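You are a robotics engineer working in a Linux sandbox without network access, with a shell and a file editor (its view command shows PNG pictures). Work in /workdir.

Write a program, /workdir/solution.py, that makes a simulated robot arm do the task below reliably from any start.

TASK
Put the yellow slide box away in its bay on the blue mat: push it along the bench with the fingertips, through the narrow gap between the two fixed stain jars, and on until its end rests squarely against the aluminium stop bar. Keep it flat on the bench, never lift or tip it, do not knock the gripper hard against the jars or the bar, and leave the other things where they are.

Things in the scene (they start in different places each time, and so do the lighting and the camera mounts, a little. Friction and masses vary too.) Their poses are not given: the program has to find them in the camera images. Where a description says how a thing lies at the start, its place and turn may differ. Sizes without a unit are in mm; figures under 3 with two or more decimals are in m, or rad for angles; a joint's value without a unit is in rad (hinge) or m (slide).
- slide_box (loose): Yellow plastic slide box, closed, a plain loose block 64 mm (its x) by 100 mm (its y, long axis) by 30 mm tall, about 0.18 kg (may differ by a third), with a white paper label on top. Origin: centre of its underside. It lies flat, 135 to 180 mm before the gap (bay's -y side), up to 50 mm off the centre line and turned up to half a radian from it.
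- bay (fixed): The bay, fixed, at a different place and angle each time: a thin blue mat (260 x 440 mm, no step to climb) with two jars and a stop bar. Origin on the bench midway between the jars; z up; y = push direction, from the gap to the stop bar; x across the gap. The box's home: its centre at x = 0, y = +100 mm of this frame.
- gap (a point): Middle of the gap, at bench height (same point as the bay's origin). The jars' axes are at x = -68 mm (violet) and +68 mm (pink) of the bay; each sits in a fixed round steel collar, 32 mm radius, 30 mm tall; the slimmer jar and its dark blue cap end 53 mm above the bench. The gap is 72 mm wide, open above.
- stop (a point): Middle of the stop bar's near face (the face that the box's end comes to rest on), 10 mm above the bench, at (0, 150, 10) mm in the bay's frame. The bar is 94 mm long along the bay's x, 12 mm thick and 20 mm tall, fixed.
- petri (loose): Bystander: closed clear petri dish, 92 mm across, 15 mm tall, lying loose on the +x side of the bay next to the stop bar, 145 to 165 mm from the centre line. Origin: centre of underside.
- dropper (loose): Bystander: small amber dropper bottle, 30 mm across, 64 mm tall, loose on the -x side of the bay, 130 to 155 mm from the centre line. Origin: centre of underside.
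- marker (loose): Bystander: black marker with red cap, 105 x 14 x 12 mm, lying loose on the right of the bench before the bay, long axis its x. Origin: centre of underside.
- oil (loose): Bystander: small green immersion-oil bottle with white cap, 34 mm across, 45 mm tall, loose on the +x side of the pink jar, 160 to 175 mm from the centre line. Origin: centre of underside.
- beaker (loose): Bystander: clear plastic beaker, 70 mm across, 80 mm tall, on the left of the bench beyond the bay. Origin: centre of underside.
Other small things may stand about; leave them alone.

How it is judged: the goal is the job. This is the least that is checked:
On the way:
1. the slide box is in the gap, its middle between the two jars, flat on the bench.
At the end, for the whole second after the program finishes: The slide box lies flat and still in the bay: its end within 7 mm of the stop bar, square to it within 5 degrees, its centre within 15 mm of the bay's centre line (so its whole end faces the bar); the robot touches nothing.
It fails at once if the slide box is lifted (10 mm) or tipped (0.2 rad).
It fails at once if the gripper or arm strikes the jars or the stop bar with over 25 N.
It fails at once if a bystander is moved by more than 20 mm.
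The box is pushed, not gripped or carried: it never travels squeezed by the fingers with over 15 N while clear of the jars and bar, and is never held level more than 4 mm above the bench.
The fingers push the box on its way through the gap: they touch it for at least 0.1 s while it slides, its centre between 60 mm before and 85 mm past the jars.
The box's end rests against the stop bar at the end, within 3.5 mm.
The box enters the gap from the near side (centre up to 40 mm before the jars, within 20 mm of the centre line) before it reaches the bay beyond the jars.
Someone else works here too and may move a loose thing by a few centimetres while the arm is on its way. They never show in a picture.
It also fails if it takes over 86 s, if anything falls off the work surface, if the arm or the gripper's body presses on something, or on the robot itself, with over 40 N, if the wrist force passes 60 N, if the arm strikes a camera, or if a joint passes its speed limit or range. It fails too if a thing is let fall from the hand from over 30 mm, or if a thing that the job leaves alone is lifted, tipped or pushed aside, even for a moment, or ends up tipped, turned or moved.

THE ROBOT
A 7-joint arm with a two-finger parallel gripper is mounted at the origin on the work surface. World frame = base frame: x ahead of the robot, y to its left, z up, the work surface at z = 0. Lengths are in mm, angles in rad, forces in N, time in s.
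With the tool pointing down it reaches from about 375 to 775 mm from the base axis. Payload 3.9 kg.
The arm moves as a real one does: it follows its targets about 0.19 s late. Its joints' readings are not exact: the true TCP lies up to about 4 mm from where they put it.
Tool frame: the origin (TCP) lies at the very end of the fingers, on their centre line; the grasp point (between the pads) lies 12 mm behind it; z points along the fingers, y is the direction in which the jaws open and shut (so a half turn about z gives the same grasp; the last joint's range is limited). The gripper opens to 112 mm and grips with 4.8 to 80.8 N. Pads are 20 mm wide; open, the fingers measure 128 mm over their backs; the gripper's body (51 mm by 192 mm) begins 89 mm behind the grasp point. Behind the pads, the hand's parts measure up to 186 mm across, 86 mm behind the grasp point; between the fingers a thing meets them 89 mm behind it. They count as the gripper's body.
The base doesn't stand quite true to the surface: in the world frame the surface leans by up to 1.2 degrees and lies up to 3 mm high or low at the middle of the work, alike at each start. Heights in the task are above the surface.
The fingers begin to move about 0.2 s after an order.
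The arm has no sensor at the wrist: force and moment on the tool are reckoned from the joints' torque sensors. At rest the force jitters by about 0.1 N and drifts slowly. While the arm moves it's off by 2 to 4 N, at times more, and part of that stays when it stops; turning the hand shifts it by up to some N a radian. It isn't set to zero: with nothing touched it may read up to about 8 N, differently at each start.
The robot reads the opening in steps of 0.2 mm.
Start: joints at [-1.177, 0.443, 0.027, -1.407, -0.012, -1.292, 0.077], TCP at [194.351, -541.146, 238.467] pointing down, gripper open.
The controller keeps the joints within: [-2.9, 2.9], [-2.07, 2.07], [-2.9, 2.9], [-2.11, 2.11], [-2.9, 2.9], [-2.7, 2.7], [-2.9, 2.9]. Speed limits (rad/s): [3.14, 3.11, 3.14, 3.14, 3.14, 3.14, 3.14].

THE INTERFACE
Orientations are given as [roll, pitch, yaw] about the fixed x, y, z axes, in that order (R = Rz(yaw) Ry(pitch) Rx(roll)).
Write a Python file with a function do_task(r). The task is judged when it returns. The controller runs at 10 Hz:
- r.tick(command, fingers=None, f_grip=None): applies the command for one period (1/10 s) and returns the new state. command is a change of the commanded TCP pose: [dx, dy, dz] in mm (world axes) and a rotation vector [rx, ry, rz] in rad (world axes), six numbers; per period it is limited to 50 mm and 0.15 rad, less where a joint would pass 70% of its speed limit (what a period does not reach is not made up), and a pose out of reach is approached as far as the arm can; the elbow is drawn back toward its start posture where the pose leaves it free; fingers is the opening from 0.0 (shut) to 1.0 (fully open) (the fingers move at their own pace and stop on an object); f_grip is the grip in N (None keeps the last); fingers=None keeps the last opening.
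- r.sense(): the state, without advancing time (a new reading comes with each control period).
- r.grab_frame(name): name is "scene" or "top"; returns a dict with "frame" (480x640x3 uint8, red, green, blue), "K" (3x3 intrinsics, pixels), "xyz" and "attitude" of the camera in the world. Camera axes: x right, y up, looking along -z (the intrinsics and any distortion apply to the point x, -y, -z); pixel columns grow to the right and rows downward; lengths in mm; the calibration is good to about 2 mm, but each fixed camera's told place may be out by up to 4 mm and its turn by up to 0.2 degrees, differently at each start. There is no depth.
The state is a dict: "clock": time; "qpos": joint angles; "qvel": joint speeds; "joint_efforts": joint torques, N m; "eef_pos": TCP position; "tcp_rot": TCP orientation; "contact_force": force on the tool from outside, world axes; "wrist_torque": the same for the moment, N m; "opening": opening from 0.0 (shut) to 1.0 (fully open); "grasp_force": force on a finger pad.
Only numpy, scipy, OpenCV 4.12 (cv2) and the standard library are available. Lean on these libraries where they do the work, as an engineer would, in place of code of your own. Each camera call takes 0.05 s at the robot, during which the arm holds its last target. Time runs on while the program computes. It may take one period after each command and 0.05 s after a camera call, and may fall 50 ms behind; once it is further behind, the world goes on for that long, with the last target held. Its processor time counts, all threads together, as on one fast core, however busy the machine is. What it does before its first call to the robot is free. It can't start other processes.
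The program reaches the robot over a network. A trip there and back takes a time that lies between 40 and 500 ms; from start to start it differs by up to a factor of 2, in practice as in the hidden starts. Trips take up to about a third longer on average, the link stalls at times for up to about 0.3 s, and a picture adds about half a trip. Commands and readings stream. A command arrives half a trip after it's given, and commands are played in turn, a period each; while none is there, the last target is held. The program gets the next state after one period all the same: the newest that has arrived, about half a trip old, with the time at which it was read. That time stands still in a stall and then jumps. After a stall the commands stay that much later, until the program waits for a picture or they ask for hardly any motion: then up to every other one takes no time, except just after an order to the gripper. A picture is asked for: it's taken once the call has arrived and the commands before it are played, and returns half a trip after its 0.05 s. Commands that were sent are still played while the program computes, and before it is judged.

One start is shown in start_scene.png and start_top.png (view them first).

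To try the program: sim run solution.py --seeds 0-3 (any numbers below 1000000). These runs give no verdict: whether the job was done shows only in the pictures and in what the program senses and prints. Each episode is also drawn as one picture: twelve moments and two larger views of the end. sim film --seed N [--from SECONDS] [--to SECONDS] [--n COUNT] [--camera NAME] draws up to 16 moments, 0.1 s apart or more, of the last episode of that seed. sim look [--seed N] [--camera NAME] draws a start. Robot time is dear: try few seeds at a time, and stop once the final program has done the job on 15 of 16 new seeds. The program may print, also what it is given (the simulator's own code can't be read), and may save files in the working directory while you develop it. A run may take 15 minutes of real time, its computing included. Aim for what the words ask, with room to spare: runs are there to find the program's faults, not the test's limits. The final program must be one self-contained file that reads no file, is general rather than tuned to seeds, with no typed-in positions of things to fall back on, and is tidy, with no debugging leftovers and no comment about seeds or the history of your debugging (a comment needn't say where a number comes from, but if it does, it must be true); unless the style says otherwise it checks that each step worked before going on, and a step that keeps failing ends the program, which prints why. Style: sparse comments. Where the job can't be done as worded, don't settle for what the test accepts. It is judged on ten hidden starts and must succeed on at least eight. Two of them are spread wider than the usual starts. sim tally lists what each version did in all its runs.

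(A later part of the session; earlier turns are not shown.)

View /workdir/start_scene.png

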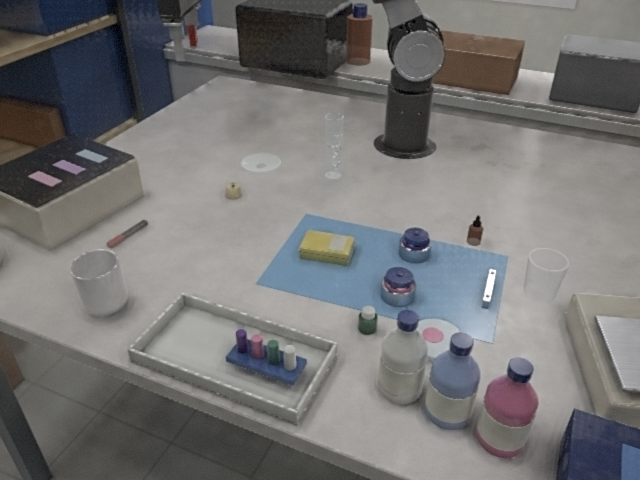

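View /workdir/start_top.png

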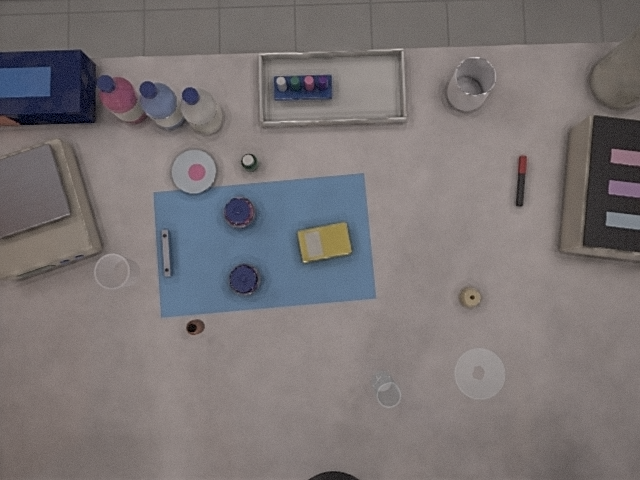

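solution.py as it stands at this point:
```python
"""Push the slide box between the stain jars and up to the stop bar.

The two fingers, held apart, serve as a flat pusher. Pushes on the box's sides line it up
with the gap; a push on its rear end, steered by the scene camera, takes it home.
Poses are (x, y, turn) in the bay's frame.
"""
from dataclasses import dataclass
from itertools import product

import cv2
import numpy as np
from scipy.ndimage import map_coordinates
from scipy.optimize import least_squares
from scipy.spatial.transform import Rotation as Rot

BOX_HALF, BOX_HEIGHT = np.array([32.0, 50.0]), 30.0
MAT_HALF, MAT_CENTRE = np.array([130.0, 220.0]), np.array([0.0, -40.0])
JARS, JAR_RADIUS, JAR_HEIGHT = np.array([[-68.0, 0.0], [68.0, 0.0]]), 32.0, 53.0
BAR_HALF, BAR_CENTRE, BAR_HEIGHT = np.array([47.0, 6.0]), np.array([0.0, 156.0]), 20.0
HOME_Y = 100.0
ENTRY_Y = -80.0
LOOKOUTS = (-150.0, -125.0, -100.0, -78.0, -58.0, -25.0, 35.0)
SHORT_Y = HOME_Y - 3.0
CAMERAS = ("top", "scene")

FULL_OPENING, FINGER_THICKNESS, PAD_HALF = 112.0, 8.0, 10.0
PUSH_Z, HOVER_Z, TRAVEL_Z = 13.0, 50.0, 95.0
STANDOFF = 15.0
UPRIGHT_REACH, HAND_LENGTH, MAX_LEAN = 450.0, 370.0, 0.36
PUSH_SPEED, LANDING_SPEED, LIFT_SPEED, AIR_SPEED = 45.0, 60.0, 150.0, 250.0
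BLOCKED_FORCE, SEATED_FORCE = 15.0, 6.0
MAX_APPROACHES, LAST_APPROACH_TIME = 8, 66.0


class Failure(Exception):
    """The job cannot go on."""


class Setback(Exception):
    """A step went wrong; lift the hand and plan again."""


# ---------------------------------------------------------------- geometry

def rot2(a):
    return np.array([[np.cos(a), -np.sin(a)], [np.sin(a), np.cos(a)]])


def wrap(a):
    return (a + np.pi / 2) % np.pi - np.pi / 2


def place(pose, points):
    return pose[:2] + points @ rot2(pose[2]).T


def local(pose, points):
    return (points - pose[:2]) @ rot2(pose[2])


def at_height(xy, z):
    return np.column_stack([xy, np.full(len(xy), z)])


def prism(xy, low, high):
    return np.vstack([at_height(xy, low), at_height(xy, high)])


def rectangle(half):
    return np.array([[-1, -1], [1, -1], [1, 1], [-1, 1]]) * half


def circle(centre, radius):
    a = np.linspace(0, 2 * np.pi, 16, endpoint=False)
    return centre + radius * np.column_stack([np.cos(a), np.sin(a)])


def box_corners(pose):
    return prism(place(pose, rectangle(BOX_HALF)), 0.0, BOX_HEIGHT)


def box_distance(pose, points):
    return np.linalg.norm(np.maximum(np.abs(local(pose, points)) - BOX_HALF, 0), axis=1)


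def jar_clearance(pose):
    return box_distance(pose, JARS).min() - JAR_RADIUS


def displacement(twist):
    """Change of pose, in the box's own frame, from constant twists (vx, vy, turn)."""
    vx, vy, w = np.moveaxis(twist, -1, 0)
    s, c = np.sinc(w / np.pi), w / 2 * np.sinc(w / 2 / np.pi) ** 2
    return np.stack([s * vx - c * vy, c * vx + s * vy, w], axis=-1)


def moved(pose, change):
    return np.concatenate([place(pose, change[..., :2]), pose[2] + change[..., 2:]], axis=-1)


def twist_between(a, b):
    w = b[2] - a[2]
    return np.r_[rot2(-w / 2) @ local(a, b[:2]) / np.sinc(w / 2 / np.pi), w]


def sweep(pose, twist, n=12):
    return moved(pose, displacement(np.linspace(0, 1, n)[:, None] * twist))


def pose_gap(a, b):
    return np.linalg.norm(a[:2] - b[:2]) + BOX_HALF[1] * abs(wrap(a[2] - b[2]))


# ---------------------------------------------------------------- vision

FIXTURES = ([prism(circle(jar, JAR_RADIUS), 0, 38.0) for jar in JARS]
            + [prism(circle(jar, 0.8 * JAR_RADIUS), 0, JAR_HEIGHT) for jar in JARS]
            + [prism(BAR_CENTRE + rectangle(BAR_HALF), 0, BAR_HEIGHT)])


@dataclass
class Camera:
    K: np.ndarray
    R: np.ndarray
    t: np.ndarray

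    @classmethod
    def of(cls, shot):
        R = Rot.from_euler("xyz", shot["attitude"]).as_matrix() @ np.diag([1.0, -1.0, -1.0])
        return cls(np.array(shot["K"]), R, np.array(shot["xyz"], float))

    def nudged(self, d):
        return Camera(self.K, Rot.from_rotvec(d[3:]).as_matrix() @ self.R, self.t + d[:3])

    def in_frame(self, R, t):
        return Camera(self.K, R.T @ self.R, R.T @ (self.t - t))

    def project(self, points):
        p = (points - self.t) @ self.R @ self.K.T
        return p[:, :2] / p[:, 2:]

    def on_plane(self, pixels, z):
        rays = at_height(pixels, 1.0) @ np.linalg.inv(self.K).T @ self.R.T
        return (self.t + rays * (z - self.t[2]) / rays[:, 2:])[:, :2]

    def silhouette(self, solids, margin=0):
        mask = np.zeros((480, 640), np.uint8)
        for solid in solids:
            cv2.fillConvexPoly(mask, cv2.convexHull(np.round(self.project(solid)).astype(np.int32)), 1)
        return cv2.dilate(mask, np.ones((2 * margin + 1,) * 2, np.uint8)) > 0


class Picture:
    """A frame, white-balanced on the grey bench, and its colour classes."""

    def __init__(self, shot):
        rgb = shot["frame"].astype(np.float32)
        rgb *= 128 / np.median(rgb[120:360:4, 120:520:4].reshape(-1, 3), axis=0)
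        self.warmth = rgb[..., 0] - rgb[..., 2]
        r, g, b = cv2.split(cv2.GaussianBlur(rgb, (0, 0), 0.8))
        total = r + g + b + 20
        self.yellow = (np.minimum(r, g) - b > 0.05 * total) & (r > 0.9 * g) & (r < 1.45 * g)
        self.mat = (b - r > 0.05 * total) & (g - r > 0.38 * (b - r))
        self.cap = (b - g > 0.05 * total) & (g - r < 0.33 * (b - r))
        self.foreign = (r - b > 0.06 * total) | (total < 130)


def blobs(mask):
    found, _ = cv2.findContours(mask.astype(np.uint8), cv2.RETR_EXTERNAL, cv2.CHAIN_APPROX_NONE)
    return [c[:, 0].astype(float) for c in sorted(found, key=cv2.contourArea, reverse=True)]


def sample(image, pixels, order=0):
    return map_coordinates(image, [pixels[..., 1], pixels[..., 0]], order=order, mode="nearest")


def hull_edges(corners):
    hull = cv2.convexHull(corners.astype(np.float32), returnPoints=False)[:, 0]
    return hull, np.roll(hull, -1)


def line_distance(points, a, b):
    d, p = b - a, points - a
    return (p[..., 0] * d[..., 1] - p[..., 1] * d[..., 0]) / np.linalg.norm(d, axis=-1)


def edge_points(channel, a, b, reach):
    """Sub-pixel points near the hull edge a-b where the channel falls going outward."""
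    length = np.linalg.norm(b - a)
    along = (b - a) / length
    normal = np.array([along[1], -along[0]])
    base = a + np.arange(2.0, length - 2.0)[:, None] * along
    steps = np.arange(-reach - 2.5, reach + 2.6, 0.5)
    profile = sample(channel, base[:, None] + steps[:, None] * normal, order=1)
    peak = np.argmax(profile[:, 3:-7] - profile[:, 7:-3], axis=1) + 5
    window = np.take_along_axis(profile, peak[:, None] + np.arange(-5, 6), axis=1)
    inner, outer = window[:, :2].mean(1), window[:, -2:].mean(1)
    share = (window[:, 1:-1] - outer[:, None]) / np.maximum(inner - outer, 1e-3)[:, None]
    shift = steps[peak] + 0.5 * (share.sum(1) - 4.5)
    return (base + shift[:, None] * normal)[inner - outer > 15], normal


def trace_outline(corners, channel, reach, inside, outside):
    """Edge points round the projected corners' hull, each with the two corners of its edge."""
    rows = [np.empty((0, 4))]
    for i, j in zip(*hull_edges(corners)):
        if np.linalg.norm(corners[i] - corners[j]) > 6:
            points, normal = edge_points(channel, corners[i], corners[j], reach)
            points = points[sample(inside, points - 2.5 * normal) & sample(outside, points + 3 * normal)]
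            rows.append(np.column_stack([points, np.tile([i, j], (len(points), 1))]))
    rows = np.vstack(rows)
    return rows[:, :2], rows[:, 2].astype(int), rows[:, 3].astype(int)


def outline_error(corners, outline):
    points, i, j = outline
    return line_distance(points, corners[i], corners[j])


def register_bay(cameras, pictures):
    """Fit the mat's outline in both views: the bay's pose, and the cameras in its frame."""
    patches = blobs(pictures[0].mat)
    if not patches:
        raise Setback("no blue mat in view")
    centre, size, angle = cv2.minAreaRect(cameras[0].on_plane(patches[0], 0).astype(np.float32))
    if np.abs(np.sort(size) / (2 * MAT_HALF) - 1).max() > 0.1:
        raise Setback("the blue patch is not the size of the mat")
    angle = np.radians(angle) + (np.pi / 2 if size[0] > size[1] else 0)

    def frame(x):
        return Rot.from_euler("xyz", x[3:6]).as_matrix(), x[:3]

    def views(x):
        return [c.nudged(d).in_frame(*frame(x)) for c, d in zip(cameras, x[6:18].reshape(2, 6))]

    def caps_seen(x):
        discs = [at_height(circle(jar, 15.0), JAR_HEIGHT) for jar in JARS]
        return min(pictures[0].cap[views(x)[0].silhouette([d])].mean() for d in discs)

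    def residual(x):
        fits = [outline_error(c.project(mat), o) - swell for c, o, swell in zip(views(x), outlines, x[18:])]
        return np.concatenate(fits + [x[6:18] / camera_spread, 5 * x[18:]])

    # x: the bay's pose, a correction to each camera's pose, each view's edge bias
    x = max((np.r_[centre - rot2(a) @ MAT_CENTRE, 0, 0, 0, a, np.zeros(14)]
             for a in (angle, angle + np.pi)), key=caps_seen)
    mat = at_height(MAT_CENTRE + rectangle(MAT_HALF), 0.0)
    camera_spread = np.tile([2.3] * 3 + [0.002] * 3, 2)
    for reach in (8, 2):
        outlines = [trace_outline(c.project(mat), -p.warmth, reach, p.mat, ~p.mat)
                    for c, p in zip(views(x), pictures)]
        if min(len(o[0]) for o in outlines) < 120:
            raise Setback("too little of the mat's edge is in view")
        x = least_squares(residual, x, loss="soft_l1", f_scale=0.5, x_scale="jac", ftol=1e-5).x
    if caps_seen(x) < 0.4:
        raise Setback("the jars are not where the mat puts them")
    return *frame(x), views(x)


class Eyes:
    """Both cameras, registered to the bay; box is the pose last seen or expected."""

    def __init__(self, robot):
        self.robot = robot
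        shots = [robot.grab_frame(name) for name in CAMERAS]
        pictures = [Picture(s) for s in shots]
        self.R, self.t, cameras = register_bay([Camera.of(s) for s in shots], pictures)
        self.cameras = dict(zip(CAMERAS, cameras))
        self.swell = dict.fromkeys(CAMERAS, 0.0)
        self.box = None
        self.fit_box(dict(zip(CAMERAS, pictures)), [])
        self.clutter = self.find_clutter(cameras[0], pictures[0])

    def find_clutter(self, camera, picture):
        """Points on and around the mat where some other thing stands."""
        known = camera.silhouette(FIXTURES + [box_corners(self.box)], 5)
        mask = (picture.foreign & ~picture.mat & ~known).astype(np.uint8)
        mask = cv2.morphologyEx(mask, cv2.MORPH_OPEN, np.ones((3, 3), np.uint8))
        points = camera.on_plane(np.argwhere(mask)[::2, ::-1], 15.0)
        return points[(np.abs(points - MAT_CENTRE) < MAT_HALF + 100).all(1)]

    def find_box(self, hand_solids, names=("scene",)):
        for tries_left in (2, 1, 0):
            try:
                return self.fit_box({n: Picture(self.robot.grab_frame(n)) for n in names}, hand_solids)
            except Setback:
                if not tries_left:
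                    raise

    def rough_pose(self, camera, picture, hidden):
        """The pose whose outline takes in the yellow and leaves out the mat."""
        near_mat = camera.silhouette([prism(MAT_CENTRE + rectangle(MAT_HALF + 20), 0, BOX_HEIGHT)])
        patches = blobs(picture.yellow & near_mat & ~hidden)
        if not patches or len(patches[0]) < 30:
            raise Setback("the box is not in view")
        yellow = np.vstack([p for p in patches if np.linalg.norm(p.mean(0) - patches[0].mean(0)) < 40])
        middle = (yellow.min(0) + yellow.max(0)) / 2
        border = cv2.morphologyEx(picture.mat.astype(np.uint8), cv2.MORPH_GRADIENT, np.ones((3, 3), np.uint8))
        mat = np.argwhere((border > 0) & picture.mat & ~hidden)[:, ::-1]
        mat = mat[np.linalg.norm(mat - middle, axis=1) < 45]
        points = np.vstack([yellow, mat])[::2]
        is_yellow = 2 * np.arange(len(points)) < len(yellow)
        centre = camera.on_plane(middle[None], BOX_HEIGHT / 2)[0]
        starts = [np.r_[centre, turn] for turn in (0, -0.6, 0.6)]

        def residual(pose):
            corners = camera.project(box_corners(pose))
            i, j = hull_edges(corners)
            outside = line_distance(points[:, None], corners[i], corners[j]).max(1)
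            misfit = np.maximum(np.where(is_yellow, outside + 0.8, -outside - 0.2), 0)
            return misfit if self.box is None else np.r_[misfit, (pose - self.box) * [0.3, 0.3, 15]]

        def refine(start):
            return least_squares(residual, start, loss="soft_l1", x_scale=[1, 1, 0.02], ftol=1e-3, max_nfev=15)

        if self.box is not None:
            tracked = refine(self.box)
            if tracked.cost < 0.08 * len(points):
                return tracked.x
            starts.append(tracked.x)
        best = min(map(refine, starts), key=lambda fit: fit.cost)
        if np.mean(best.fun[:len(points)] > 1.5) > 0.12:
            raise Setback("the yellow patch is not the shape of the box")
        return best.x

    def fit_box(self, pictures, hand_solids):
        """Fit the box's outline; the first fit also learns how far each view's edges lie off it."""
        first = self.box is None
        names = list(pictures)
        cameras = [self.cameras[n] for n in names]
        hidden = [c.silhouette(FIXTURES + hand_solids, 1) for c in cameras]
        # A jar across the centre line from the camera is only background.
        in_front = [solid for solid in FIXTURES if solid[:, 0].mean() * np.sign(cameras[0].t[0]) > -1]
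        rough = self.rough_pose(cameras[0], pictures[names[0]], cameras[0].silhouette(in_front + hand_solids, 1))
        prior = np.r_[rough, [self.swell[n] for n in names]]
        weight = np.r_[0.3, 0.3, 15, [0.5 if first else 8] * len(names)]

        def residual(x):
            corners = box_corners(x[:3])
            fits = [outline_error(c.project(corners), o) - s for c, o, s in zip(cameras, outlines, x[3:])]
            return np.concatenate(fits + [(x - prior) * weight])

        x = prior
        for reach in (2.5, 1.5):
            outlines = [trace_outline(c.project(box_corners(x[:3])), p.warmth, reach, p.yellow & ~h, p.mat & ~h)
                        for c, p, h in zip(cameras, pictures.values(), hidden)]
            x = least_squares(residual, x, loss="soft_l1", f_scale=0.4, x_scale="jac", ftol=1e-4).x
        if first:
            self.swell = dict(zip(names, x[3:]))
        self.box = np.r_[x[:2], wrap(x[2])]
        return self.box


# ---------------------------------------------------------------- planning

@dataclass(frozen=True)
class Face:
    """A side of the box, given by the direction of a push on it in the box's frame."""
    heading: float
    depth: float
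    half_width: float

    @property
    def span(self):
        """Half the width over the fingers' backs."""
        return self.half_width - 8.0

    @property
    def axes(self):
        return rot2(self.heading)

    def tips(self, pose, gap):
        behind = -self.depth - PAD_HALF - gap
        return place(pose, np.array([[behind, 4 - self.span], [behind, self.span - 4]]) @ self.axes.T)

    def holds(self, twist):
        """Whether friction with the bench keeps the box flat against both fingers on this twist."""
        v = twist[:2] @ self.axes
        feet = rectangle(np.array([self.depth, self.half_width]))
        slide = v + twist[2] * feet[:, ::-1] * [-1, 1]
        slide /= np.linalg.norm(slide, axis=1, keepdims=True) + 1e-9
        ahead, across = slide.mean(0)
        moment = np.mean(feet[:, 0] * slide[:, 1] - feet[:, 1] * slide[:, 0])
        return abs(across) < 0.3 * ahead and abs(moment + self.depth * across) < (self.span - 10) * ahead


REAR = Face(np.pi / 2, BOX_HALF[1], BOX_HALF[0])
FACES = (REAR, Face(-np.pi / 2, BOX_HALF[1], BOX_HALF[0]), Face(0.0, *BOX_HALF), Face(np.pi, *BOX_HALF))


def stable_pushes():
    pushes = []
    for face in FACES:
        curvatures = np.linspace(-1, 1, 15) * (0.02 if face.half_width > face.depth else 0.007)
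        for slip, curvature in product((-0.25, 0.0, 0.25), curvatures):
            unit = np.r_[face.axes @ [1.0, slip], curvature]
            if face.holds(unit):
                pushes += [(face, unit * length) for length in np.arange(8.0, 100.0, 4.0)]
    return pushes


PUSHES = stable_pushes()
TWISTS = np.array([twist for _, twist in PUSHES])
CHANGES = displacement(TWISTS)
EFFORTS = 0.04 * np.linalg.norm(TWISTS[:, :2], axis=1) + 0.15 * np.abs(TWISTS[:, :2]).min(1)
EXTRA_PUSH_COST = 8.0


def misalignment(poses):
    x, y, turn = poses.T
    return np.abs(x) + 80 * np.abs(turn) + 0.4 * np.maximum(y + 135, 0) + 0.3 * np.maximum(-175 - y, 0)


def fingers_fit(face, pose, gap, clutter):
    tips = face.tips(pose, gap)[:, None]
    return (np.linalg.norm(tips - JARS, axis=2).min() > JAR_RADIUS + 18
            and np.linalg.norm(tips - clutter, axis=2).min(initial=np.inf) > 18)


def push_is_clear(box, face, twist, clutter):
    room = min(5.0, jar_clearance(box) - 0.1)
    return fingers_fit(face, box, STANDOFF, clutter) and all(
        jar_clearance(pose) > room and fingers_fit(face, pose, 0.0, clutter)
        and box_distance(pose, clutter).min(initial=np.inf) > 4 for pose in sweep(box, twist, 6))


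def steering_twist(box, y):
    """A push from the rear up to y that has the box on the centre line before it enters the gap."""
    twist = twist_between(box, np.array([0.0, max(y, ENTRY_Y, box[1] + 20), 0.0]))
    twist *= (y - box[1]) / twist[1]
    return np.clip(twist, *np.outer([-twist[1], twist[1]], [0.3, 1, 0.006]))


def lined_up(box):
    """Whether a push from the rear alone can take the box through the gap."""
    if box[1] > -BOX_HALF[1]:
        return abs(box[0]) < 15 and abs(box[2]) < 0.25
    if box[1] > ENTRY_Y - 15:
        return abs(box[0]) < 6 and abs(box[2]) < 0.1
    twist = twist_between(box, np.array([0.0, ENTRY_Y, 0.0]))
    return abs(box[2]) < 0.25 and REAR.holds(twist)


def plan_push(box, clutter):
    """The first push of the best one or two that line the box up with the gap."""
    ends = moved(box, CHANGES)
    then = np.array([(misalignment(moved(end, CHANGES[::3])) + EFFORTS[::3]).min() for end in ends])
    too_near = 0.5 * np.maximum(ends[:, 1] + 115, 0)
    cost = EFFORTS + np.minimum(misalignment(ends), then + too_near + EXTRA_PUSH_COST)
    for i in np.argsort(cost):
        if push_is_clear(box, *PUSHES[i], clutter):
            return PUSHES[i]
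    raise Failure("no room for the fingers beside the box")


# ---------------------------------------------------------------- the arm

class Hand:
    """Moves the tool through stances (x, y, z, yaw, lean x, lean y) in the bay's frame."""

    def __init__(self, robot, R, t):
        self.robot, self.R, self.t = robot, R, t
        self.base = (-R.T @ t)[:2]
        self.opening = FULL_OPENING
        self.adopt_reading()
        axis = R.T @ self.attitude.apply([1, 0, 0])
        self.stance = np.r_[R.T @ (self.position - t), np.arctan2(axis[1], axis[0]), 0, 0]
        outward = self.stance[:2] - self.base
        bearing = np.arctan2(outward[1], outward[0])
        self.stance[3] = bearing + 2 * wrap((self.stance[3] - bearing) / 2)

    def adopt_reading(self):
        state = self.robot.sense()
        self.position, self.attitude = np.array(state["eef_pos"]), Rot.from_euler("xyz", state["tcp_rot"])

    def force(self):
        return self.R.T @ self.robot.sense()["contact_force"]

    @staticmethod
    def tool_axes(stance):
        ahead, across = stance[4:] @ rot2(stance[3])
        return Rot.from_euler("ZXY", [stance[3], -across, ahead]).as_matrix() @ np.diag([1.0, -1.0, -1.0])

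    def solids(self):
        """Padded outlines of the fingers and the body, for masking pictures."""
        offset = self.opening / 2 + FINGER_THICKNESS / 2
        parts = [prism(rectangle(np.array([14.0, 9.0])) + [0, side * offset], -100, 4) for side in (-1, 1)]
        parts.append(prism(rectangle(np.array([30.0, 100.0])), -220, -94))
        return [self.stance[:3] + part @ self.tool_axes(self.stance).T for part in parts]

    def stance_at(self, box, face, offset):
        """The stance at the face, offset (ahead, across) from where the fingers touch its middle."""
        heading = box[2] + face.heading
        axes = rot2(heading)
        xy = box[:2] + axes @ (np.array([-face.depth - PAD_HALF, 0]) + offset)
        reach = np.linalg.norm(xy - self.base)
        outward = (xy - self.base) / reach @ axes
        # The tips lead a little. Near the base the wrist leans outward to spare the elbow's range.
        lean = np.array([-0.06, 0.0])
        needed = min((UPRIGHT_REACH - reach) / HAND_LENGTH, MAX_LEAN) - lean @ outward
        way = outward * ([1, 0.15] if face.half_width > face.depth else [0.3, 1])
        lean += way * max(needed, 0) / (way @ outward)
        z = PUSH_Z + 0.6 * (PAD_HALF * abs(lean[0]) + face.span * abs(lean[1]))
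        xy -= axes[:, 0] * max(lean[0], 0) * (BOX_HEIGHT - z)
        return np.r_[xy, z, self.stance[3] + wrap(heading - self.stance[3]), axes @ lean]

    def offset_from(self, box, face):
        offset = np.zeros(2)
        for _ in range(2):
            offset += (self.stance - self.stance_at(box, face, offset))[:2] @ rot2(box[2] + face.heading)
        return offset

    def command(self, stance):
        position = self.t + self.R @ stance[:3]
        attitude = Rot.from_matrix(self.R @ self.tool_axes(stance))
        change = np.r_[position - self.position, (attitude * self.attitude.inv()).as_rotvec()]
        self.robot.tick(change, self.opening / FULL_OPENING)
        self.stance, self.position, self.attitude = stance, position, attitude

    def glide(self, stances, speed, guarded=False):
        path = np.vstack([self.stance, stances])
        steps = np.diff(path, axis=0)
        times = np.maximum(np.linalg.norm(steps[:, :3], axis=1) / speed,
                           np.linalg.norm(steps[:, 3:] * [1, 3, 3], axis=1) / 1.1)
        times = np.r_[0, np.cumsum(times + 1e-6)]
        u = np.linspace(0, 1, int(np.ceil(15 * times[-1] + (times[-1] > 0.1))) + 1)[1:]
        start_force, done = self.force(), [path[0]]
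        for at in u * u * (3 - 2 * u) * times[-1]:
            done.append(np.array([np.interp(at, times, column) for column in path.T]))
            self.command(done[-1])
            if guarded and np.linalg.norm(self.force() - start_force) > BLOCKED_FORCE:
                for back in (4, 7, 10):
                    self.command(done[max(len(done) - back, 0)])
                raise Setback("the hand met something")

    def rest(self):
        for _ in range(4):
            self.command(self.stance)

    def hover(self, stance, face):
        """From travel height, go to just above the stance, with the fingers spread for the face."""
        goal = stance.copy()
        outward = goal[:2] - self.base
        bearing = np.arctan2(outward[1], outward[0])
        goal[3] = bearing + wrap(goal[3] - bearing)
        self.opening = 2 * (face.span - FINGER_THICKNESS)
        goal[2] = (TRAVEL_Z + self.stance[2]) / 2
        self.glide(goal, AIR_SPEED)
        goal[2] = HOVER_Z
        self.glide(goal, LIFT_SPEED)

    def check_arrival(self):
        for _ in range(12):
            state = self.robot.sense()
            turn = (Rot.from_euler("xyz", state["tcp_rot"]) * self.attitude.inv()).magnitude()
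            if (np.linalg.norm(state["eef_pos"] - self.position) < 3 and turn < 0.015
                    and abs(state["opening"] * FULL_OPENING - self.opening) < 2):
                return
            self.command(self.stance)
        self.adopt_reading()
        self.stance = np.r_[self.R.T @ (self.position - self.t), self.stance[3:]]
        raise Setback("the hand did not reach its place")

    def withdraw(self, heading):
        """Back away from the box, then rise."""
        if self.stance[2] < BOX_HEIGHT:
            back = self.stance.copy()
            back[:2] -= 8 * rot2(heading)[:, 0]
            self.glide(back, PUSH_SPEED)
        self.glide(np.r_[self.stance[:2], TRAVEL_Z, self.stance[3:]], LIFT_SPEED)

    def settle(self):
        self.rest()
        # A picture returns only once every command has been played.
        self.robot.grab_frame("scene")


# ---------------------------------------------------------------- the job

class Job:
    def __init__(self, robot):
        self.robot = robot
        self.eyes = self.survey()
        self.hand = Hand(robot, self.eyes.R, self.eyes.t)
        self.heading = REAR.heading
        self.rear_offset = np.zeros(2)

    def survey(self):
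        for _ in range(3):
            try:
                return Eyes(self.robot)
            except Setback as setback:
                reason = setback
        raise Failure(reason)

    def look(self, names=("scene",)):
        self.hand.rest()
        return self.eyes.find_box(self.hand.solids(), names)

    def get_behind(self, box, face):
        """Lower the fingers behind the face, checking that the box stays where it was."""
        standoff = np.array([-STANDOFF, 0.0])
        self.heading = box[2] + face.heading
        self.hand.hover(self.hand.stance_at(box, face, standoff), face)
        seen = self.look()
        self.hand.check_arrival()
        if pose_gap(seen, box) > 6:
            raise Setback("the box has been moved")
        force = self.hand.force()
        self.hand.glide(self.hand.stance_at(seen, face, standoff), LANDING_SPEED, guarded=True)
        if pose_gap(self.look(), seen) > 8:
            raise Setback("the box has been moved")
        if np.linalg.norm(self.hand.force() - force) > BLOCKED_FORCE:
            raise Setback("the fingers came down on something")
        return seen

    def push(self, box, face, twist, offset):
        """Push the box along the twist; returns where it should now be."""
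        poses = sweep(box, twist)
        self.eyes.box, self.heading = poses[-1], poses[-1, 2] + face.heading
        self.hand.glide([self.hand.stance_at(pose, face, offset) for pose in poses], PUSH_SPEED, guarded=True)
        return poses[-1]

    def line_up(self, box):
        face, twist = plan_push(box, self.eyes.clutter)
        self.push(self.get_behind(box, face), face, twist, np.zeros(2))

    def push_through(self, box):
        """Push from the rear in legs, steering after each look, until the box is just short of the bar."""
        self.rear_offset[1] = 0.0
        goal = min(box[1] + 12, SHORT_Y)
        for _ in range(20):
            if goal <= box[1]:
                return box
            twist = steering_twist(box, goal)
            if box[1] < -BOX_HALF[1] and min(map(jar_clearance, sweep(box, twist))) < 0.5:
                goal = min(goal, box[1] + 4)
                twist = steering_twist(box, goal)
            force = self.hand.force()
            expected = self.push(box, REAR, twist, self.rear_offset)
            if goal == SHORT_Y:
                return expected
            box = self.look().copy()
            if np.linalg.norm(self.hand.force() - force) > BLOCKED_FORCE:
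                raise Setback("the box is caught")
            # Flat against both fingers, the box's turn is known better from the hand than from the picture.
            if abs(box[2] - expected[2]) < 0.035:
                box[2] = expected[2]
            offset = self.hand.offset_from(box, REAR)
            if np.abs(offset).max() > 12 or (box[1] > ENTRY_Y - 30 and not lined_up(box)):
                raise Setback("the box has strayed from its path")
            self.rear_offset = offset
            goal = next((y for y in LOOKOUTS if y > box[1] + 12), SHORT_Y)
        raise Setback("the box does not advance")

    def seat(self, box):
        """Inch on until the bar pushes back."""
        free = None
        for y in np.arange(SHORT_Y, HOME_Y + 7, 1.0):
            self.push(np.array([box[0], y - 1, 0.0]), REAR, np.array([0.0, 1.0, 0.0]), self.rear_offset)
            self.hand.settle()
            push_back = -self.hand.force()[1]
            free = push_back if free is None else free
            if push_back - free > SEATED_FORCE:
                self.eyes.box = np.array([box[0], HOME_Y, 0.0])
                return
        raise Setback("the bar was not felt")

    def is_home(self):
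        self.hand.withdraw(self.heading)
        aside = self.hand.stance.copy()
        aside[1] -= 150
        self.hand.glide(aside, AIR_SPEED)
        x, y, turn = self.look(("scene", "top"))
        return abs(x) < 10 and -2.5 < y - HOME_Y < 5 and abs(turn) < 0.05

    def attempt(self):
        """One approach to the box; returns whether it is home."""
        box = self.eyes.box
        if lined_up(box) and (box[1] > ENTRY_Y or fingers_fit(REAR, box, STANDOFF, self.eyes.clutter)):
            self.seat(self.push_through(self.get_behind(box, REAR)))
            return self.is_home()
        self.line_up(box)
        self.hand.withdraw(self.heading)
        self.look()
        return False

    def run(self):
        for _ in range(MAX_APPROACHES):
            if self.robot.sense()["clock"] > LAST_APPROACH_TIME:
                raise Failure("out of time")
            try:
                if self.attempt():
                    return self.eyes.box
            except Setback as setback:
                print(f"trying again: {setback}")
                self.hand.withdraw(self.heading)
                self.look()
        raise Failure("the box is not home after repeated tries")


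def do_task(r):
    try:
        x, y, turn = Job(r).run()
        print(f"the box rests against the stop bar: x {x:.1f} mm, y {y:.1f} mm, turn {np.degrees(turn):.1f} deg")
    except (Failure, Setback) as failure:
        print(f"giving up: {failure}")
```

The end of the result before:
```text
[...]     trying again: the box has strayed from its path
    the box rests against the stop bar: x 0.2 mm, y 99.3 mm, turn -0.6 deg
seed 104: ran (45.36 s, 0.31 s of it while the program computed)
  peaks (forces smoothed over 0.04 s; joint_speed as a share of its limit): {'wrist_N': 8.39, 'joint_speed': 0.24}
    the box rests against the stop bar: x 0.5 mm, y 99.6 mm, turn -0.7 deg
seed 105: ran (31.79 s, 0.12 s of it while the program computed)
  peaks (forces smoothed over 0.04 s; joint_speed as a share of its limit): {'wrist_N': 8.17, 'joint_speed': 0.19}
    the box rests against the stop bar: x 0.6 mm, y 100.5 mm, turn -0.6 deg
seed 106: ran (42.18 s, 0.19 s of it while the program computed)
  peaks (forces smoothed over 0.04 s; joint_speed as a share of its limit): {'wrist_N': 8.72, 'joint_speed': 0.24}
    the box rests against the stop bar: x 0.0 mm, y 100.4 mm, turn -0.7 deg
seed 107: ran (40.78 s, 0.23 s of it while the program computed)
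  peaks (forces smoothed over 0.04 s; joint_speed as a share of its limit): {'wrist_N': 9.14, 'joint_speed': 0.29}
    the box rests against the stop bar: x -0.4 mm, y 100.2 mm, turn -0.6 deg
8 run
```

```bash
cd /workdir; cat solution.py dbg_tail.py > dbg.py; sim run dbg.py --seeds 103 | grep -v seat | cut -c1-160
```

```text
seed 103: ran (48.81 s, 0.1 s of it while the program computed)
  peaks (forces smoothed over 0.04 s; joint_speed as a share of its limit): {'wrist_N': 8.53, 'joint_speed': 0.25}
  printed:
      0.4 box [  36.1 -175.9    9.3] bay [552.5 -69.2  -2.8] 14
      face 0
      5.9 box [  36.2 -175.7    9.2] hand [  48.2 -249.9   50.   -80.7    0.6   -3.4] off [-15.2   0. ] F [0.5 0.1 2.3] err [ 0.1 -0.3  0.9] q4 -1.07
      7.6 box [  36.1 -176.2    9.6] hand [  48.2 -249.7   13.4  -80.8    0.6   -3.4] off [-14.5   0.3] F [2.2 0.2 2.7] err [ 0.  -0.3  0.7] q4 -1.08
          ->  [  30.9 -164.4    8.1]
      9.4 box [  32.3 -165.9    8. ] hand [  39.4 -223.8   13.4  -81.9    0.5   -3.4] off [1.7 0.9] F [ 1.1 -1.   3.1] err [ 0.1 -0.4  0.7] q4 -1.18
          ->  [  25.5 -150.7    6.6]
     10.7 box [  25.9 -151.     6.3] hand [  31.2 -208.7   13.4  -83.4    0.4   -3.4] off [2. 1.] F [-0.  -0.   3.2] err [ 0.1 -0.4  0.6] q4 -1.25
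          ->  [  15.7 -125.9    4.3]
     12.4 box [  16.4 -126.8    3.7] hand [  18.6 -183.8   13.4  -85.7    0.3   -3.4] off [3.  1.5] F [ 0.1 -1.6  2.8] err [ 0.1 -0.5  0.7] q4 -1.34
          ->  [   6.9 -100.5    1.8]
     14.1 box [   7.2 -100.7    0.9] hand [   6.7 -157.5   13.4  -88.2    0.1   -3.4] off [3.3 1.4] F [ 0.1 -1.8  2.9] err [ 0.1 -0.5  0.7] q4 -1.43
    trying again: the box has strayed from its path
     16.2 box [  7.2 -99.1   1.2] hand [   7.  -165.5   95.   -88.2    0.1   -3.4] off [-6.4  1.7] F [ 1.8 -1.4  1.7] err [-0.  -0.3  0.3] q4 -1.36
      face 3
     19.9 box [   7.2 -100.1    1.2] hand [ 64.2 -97.8  50.    1.2   3.4   0.1] off [-15.1  -1.1] F [0.5 2.4 1.6] err [-1.6 -0.  -0.1] q4 -1.38
     21.7 box [   7.4 -100.4    1.3] hand [ 64.2 -98.9  13.4   1.2   3.4   0.1] off [-14.8  -0.3] F [-0.1  0.4  1. ] err [-1.3 -0.1  0. ] q4 -1.38
          ->  [  -0.8 -102.2   -0.1]
     24.6 box [  -3.4 -100.9   -0.4] hand [  49.2 -102.3   95.    -0.1    3.4   -0. ] off [-10.5   0.9] F [-1.7  3.1  1. ] err [-0.1 -0.3  0.4] q4 -1.35
      face 0
     28.1 box [  -3.5 -100.9   -0.5] hand [  -3.9 -175.9   50.   -90.4   -0.    -3.4] off [-15.   -0.2] F [ 1.1 -0.8  2.2] err [-0.6 -0.2 -1.3] q4 -1.37
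     29.8 box [  -3.5 -101.1   -0.6] hand [  -4.1 -175.9   13.4  -90.5   -0.    -3.4] off [-14.8  -0.2] F [-0.7  1.6  3.8] err [-0.3 -0.2 -0.3] q4 -1.41
          ->  [ -1.5 -88.9  -0.2]
     31.7 box [  0.  -87.3  -0.3] hand [  -1.7 -145.9   13.4  -90.2   -0.    -3.4] off [1.5 1.4] F [1.5 0.5 3.1] err [0.7 1.3 0.7] q4 -1.47
          ->  [ -0. -58.   0.]
     33.4 box [ -0.2 -57.2  -0.1] hand [  -1.5 -116.5   13.4  -90.     0.    -3.4] off [0.7 1.1] F [ 0.2 -0.3  2. ] err [0.2 0.2 0.7] q4 -1.53
          ->  [  0. -25.  -0.]
     35.2 box [ -0.3 -29.4   1.2] hand [ -1.3 -84.3  13.4 -90.   -0.   -3.4] off [5.  2.1] F [ 0.8 -1.   2.9] err [0.3 0.4 0.6] q4 -1.59
          ->  [ 0. 35.  0.]
     38.2 box [ 1.2 37.3 -0.4] hand [ -1.  -20.   13.4 -90.   -0.   -3.4] off [2.7 1.8] F [ 0.5 -0.2  2.7] err [ 0.1 -0.4  0.6] q4 -1.68
          ->  [ 0. 97.  0.]
     47.5 box [ 0.  99.3 -0.8] hand [  -2.2 -114.3   95.   -90.    -0.    -3.4] off [-153.6   -0.8] F [ 1.7 -0.8  1.2] err [ 0.1 -0.3  0.8] q4 -1.48
    the box rests against the stop bar: x 0.0 mm, y 99.3 mm, turn -0.8 deg
    data/r55246.pkl
seed 103 drawn, picture: /workdir/pics/film_47_103.png
1 run
```

```bash
cd /workdir; python3 - <<'E'
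s=open('solution.py').read()
s=s.replace('''    if box[1] > ENTRY_Y - 15:
        return abs(box[0]) < 6 and abs(box[2]) < 0.1
    twist = twist_between(box, np.array([0.0, ENTRY_Y, 0.0]))
    return abs(box[2]) < 0.25 and REAR.holds(twist)
''','''    if abs(box[0]) < 6 and abs(box[2]) < 0.1:
        return True
    twist = twist_between(box, np.array([0.0, ENTRY_Y, 0.0]))
    return abs(box[0]) < 0.25 * (ENTRY_Y - box[1]) and abs(box[2]) < 0.25 and REAR.holds(twist)
''')
open('solution.py','w').write(s)
E
export OMP_NUM_THREADS=1; python3 mc.py 0 > m0 & python3 mc.py 1 > m1; wait; cat m0 m1; sim run solution.py --seeds 200-207 | grep -v -e drawn -e printed
```

```text
Counter({1: 151, 0: 34, 2: 15})
[453.13 -85.41] -0.41 [ -81.41 -176.04    0.18] 1 cyl -4 wrist r 445 lean 0.37
[426.03 103.72] 0.05 [  -9.43 -108.71    0.59] 3 cyl 54 wrist r 447 lean 0.28
[447.21 -58.3 ] -0.16 [ -76.39 -131.92    0.35] 2 cyl -15 wrist r 448 lean 0.31
[527.6  -76.76] 0.08 [ 40.89 -96.47   0.36] 3 cyl 99 wrist r 529 lean 0.06
Counter({1: 138, 2: 43, 0: 17, 3: 2})
seed 200: ran (30.3 s, 0.14 s of it while the program computed)
  peaks (forces smoothed over 0.04 s; joint_speed as a share of its limit): {'wrist_N': 8.4, 'joint_speed': 0.26}
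    the box rests against the stop bar: x 0.2 mm, y 100.0 mm, turn -0.5 deg
seed 201: ran (30.38 s, 0.12 s of it while the program computed)
  peaks (forces smoothed over 0.04 s; joint_speed as a share of its limit): {'wrist_N': 8.03, 'joint_speed': 0.17}
    the box rests against the stop bar: x -0.2 mm, y 100.2 mm, turn -0.7 deg
seed 202: ran (41.58 s, 0.21 s of it while the program computed)
  peaks (forces smoothed over 0.04 s; joint_speed as a share of its limit): {'wrist_N': 9.45, 'joint_speed': 0.24}
    the box rests against the stop bar: x 0.7 mm, y 99.5 mm, turn -0.4 deg
seed 203: ran (38.65 s, 0.23 s of it while the program computed)
  peaks (forces smoothed over 0.04 s; joint_speed as a share of its limit): {'wrist_N': 5.5, 'joint_speed': 0.25}
    the box rests against the stop bar: x 3.5 mm, y 100.4 mm, turn -0.2 deg
seed 204: ran (42.01 s, 0.13 s of it while the program computed)
  peaks (forces smoothed over 0.04 s; joint_speed as a share of its limit): {'wrist_N': 6.37, 'joint_speed': 0.23}
    the box rests against the stop bar: x -0.4 mm, y 100.0 mm, turn -0.0 deg
seed 205: ran (48.93 s, 0.16 s of it while the program computed)
  peaks (forces smoothed over 0.04 s; joint_speed as a share of its limit): {'wrist_N': 7.64, 'joint_speed': 0.26}
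    the box rests against the stop bar: x -0.2 mm, y 100.3 mm, turn -0.3 deg
seed 206: ran (41.27 s, 0.19 s of it while the program computed)
  peaks (forces smoothed over 0.04 s; joint_speed as a share of its limit): {'wrist_N': 6.17, 'joint_speed': 0.25}
    the box rests against the stop bar: x 1.4 mm, y 99.6 mm, turn -0.7 deg
seed 207: ran (41.13 s, 0.17 s of it while the program computed)
  peaks (forces smoothed over 0.04 s; joint_speed as a share of its limit): {'wrist_N': 8.25, 'joint_speed': 0.25}
    the box rests against the stop bar: x 0.4 mm, y 100.1 mm, turn -0.5 deg
8 run
```

```bash
cd /workdir; sim run solution.py --seeds 208-215 | grep -v -e drawn -e printed; sim tally; python3 - <<'E'
import cv2,glob,numpy as np
T=[]
for s in range(200,216):
    im=cv2.imread(sorted(glob.glob(f'pics/film_*_{s}.png'))[-1])[675:,:600].astype(int)
    m=((im[...,1]-im[...,0]>45)&(im[...,2]-im[...,0]>50)).astype('uint8'); m[:,450:]=0
    n,l,st,c=cv2.connectedComponentsWithStats(m); x,y=c[1+st[1:,4].argmax()].astype(int)
    t=cv2.resize(im[y-50:y+50,x-60:x+60].astype('uint8'),None,fx=4,fy=4,interpolation=cv2.INTER_CUBIC); cv2.putText(t,str(s),(5,25),0,.8,(0,0,255),2);T.append(t)
cv2.imwrite('z.png',np.vstack([np.hstack(T[i:i+4]) for i in range(0,16,4)]))
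E
```

View /workdir/z.png

```text
seed 208: ran (38.87 s, 0.17 s of it while the program computed)
  peaks (forces smoothed over 0.04 s; joint_speed as a share of its limit): {'wrist_N': 7.49, 'joint_speed': 0.24}
    the box rests against the stop bar: x 2.2 mm, y 100.4 mm, turn -0.7 deg
seed 209: ran (39.78 s, 0.21 s of it while the program computed)
  peaks (forces smoothed over 0.04 s; joint_speed as a share of its limit): {'wrist_N': 8.5, 'joint_speed': 0.35}
    the box rests against the stop bar: x 0.0 mm, y 101.6 mm, turn -0.5 deg
seed 210: ran (39.69 s, 0.18 s of it while the program computed)
  peaks (forces smoothed over 0.04 s; joint_speed as a share of its limit): {'wrist_N': 8.12, 'joint_speed': 0.28}
    the box rests against the stop bar: x -0.1 mm, y 99.9 mm, turn -0.6 deg
seed 211: ran (36.59 s, 0.2 s of it while the program computed)
  peaks (forces smoothed over 0.04 s; joint_speed as a share of its limit): {'wrist_N': 8.91, 'joint_speed': 0.26}
    the box rests against the stop bar: x 0.8 mm, y 100.2 mm, turn -0.6 deg
seed 212: ran (39.92 s, 0.12 s of it while the program computed)
  peaks (forces smoothed over 0.04 s; joint_speed as a share of its limit): {'wrist_N': 7.88, 'joint_speed': 0.29}
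    the box rests against the stop bar: x 0.6 mm, y 99.5 mm, turn -0.9 deg
seed 213: ran (48.53 s, 0.28 s of it while the program computed)
  peaks (forces smoothed over 0.04 s; joint_speed as a share of its limit): {'wrist_N': 11.52, 'joint_speed': 0.25}
    the box rests against the stop bar: x -0.3 mm, y 100.9 mm, turn -0.5 deg
seed 214: ran (46.3 s, 0.27 s of it while the program computed)
  peaks (forces smoothed over 0.04 s; joint_speed as a share of its limit): {'wrist_N': 10.0, 'joint_speed': 0.24}
    the box rests against the stop bar: x 0.8 mm, y 101.1 mm, turn -0.4 deg
seed 215: ran (30.32 s, 0.11 s of it while the program computed)
  peaks (forces smoothed over 0.04 s; joint_speed as a share of its limit): {'wrist_N': 6.74, 'joint_speed': 0.13}
    the box rests against the stop bar: x -0.1 mm, y 99.5 mm, turn -0.8 deg
8 run
version 1, probe.py: 6 runs, on seeds 0-5; peak wrist force 0 N, highest fall 0 mm, largest shift of a thing to be left alone 0 mm
version 2, probe2.py: 1 runs, on seeds 0; peak wrist force 18 N, highest fall 0 mm, largest shift of a thing to be left alone 0 mm
version 3, probe.py: 14 runs, on seeds 6-19; peak wrist force 0 N, highest fall 0 mm, largest shift of a thing to be left alone 0 mm
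version 4, dbg.py: 4 runs, on seeds 0-3; peak wrist force 22 N, highest fall 5 mm, largest shift of a thing to be left alone 0 mm
version 5, dbg.py: 10 runs, on seeds 0-1,4-11; peak wrist force 10 N, highest fall 0 mm, largest shift of a thing to be left alone 0 mm
version 6, dbg.py: 3 runs, on seeds 6,8,11; peak wrist force 11 N, highest fall 0 mm, largest shift of a thing to be left alone 0 mm
version 7, solution.py: 8 runs, on seeds 100-107; peak wrist force 9 N, highest fall 0 mm, largest shift of a thing to be left alone 0 mm
version 8, dbg.py: 1 runs, on seeds 103; peak wrist force 8 N, highest fall 0 mm, largest shift of a thing to be left alone 0 mm
version 9, solution.py as it stands: 16 runs, on seeds 200-215; peak wrist force 12 N, highest fall 0 mm, largest shift of a thing to be left alone 0 mm
Traceback (most recent call last):
  File "<stdin>", line 7, in <module>
cv2.error: OpenCV(4.12.0) /io/opencv/modules/imgproc/src/resize.cpp:4208: error: (-215:Assertion failed) !ssize.empty() in function 'resize'
```

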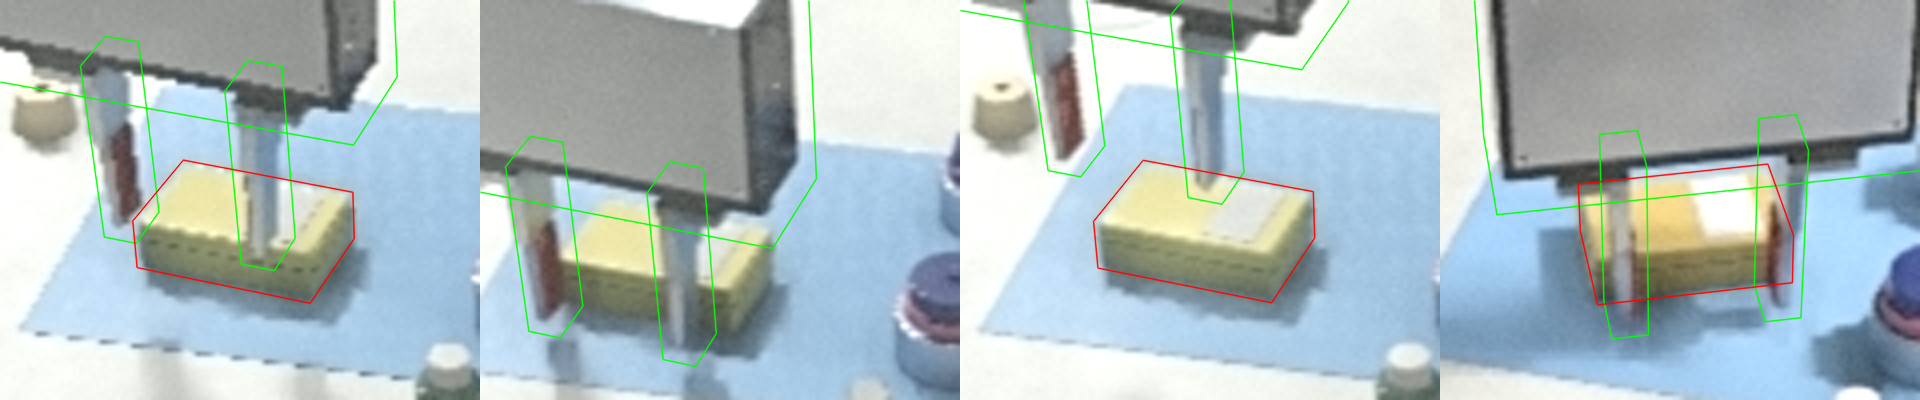

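```bash
cd /workdir; python3 - <<'E'
import cv2,glob,numpy as np
T=[]
for s in range(200,216):
    im=cv2.imread(sorted(glob.glob(f'pics/film_*_{s}.png'))[-1])[675:,:600]
    t=cv2.resize(im[100:340,110:400],None,fx=1.9,fy=1.9,interpolation=cv2.INTER_CUBIC); cv2.putText(t,str(s),(5,25),0,.8,(0,0,255),2);T.append(t)
cv2.imwrite('ends.png',np.vstack([np.hstack(T[i:i+4]) for i in range(0,16,4)]))
E
grep -n -i -E "seed|debug|open\(|pickle" solution.py
```

View /workdir/ends.png

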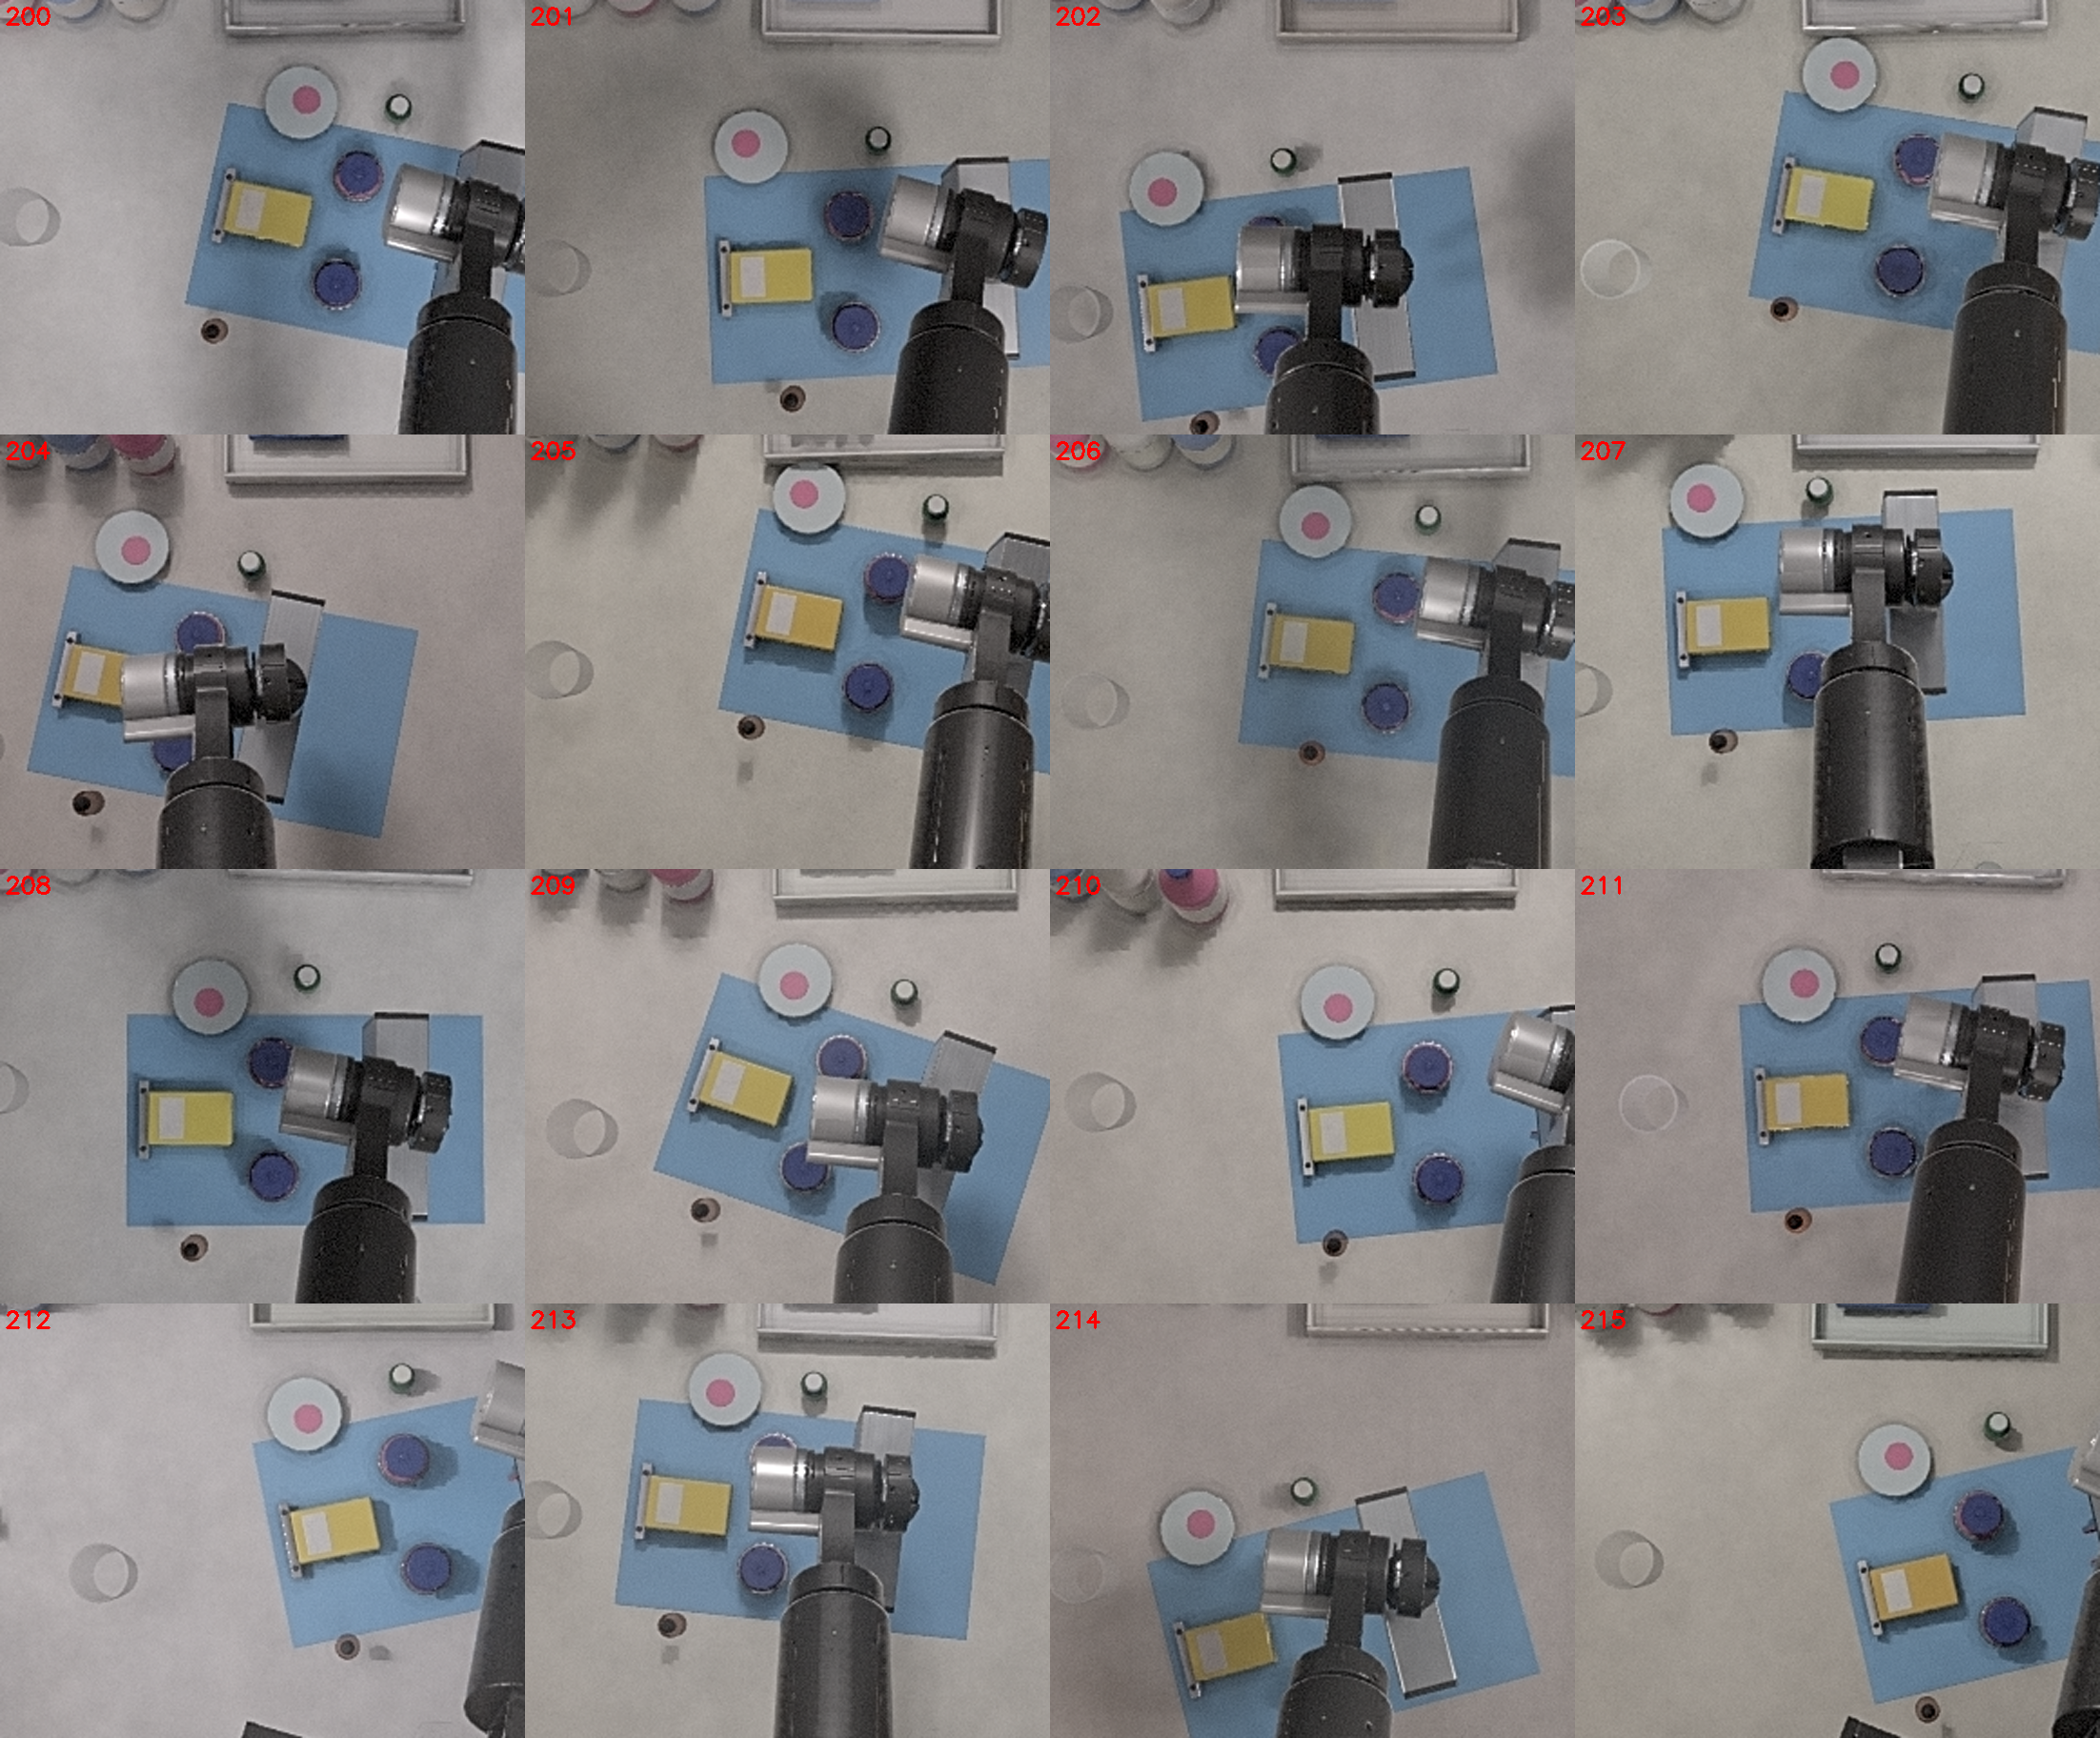

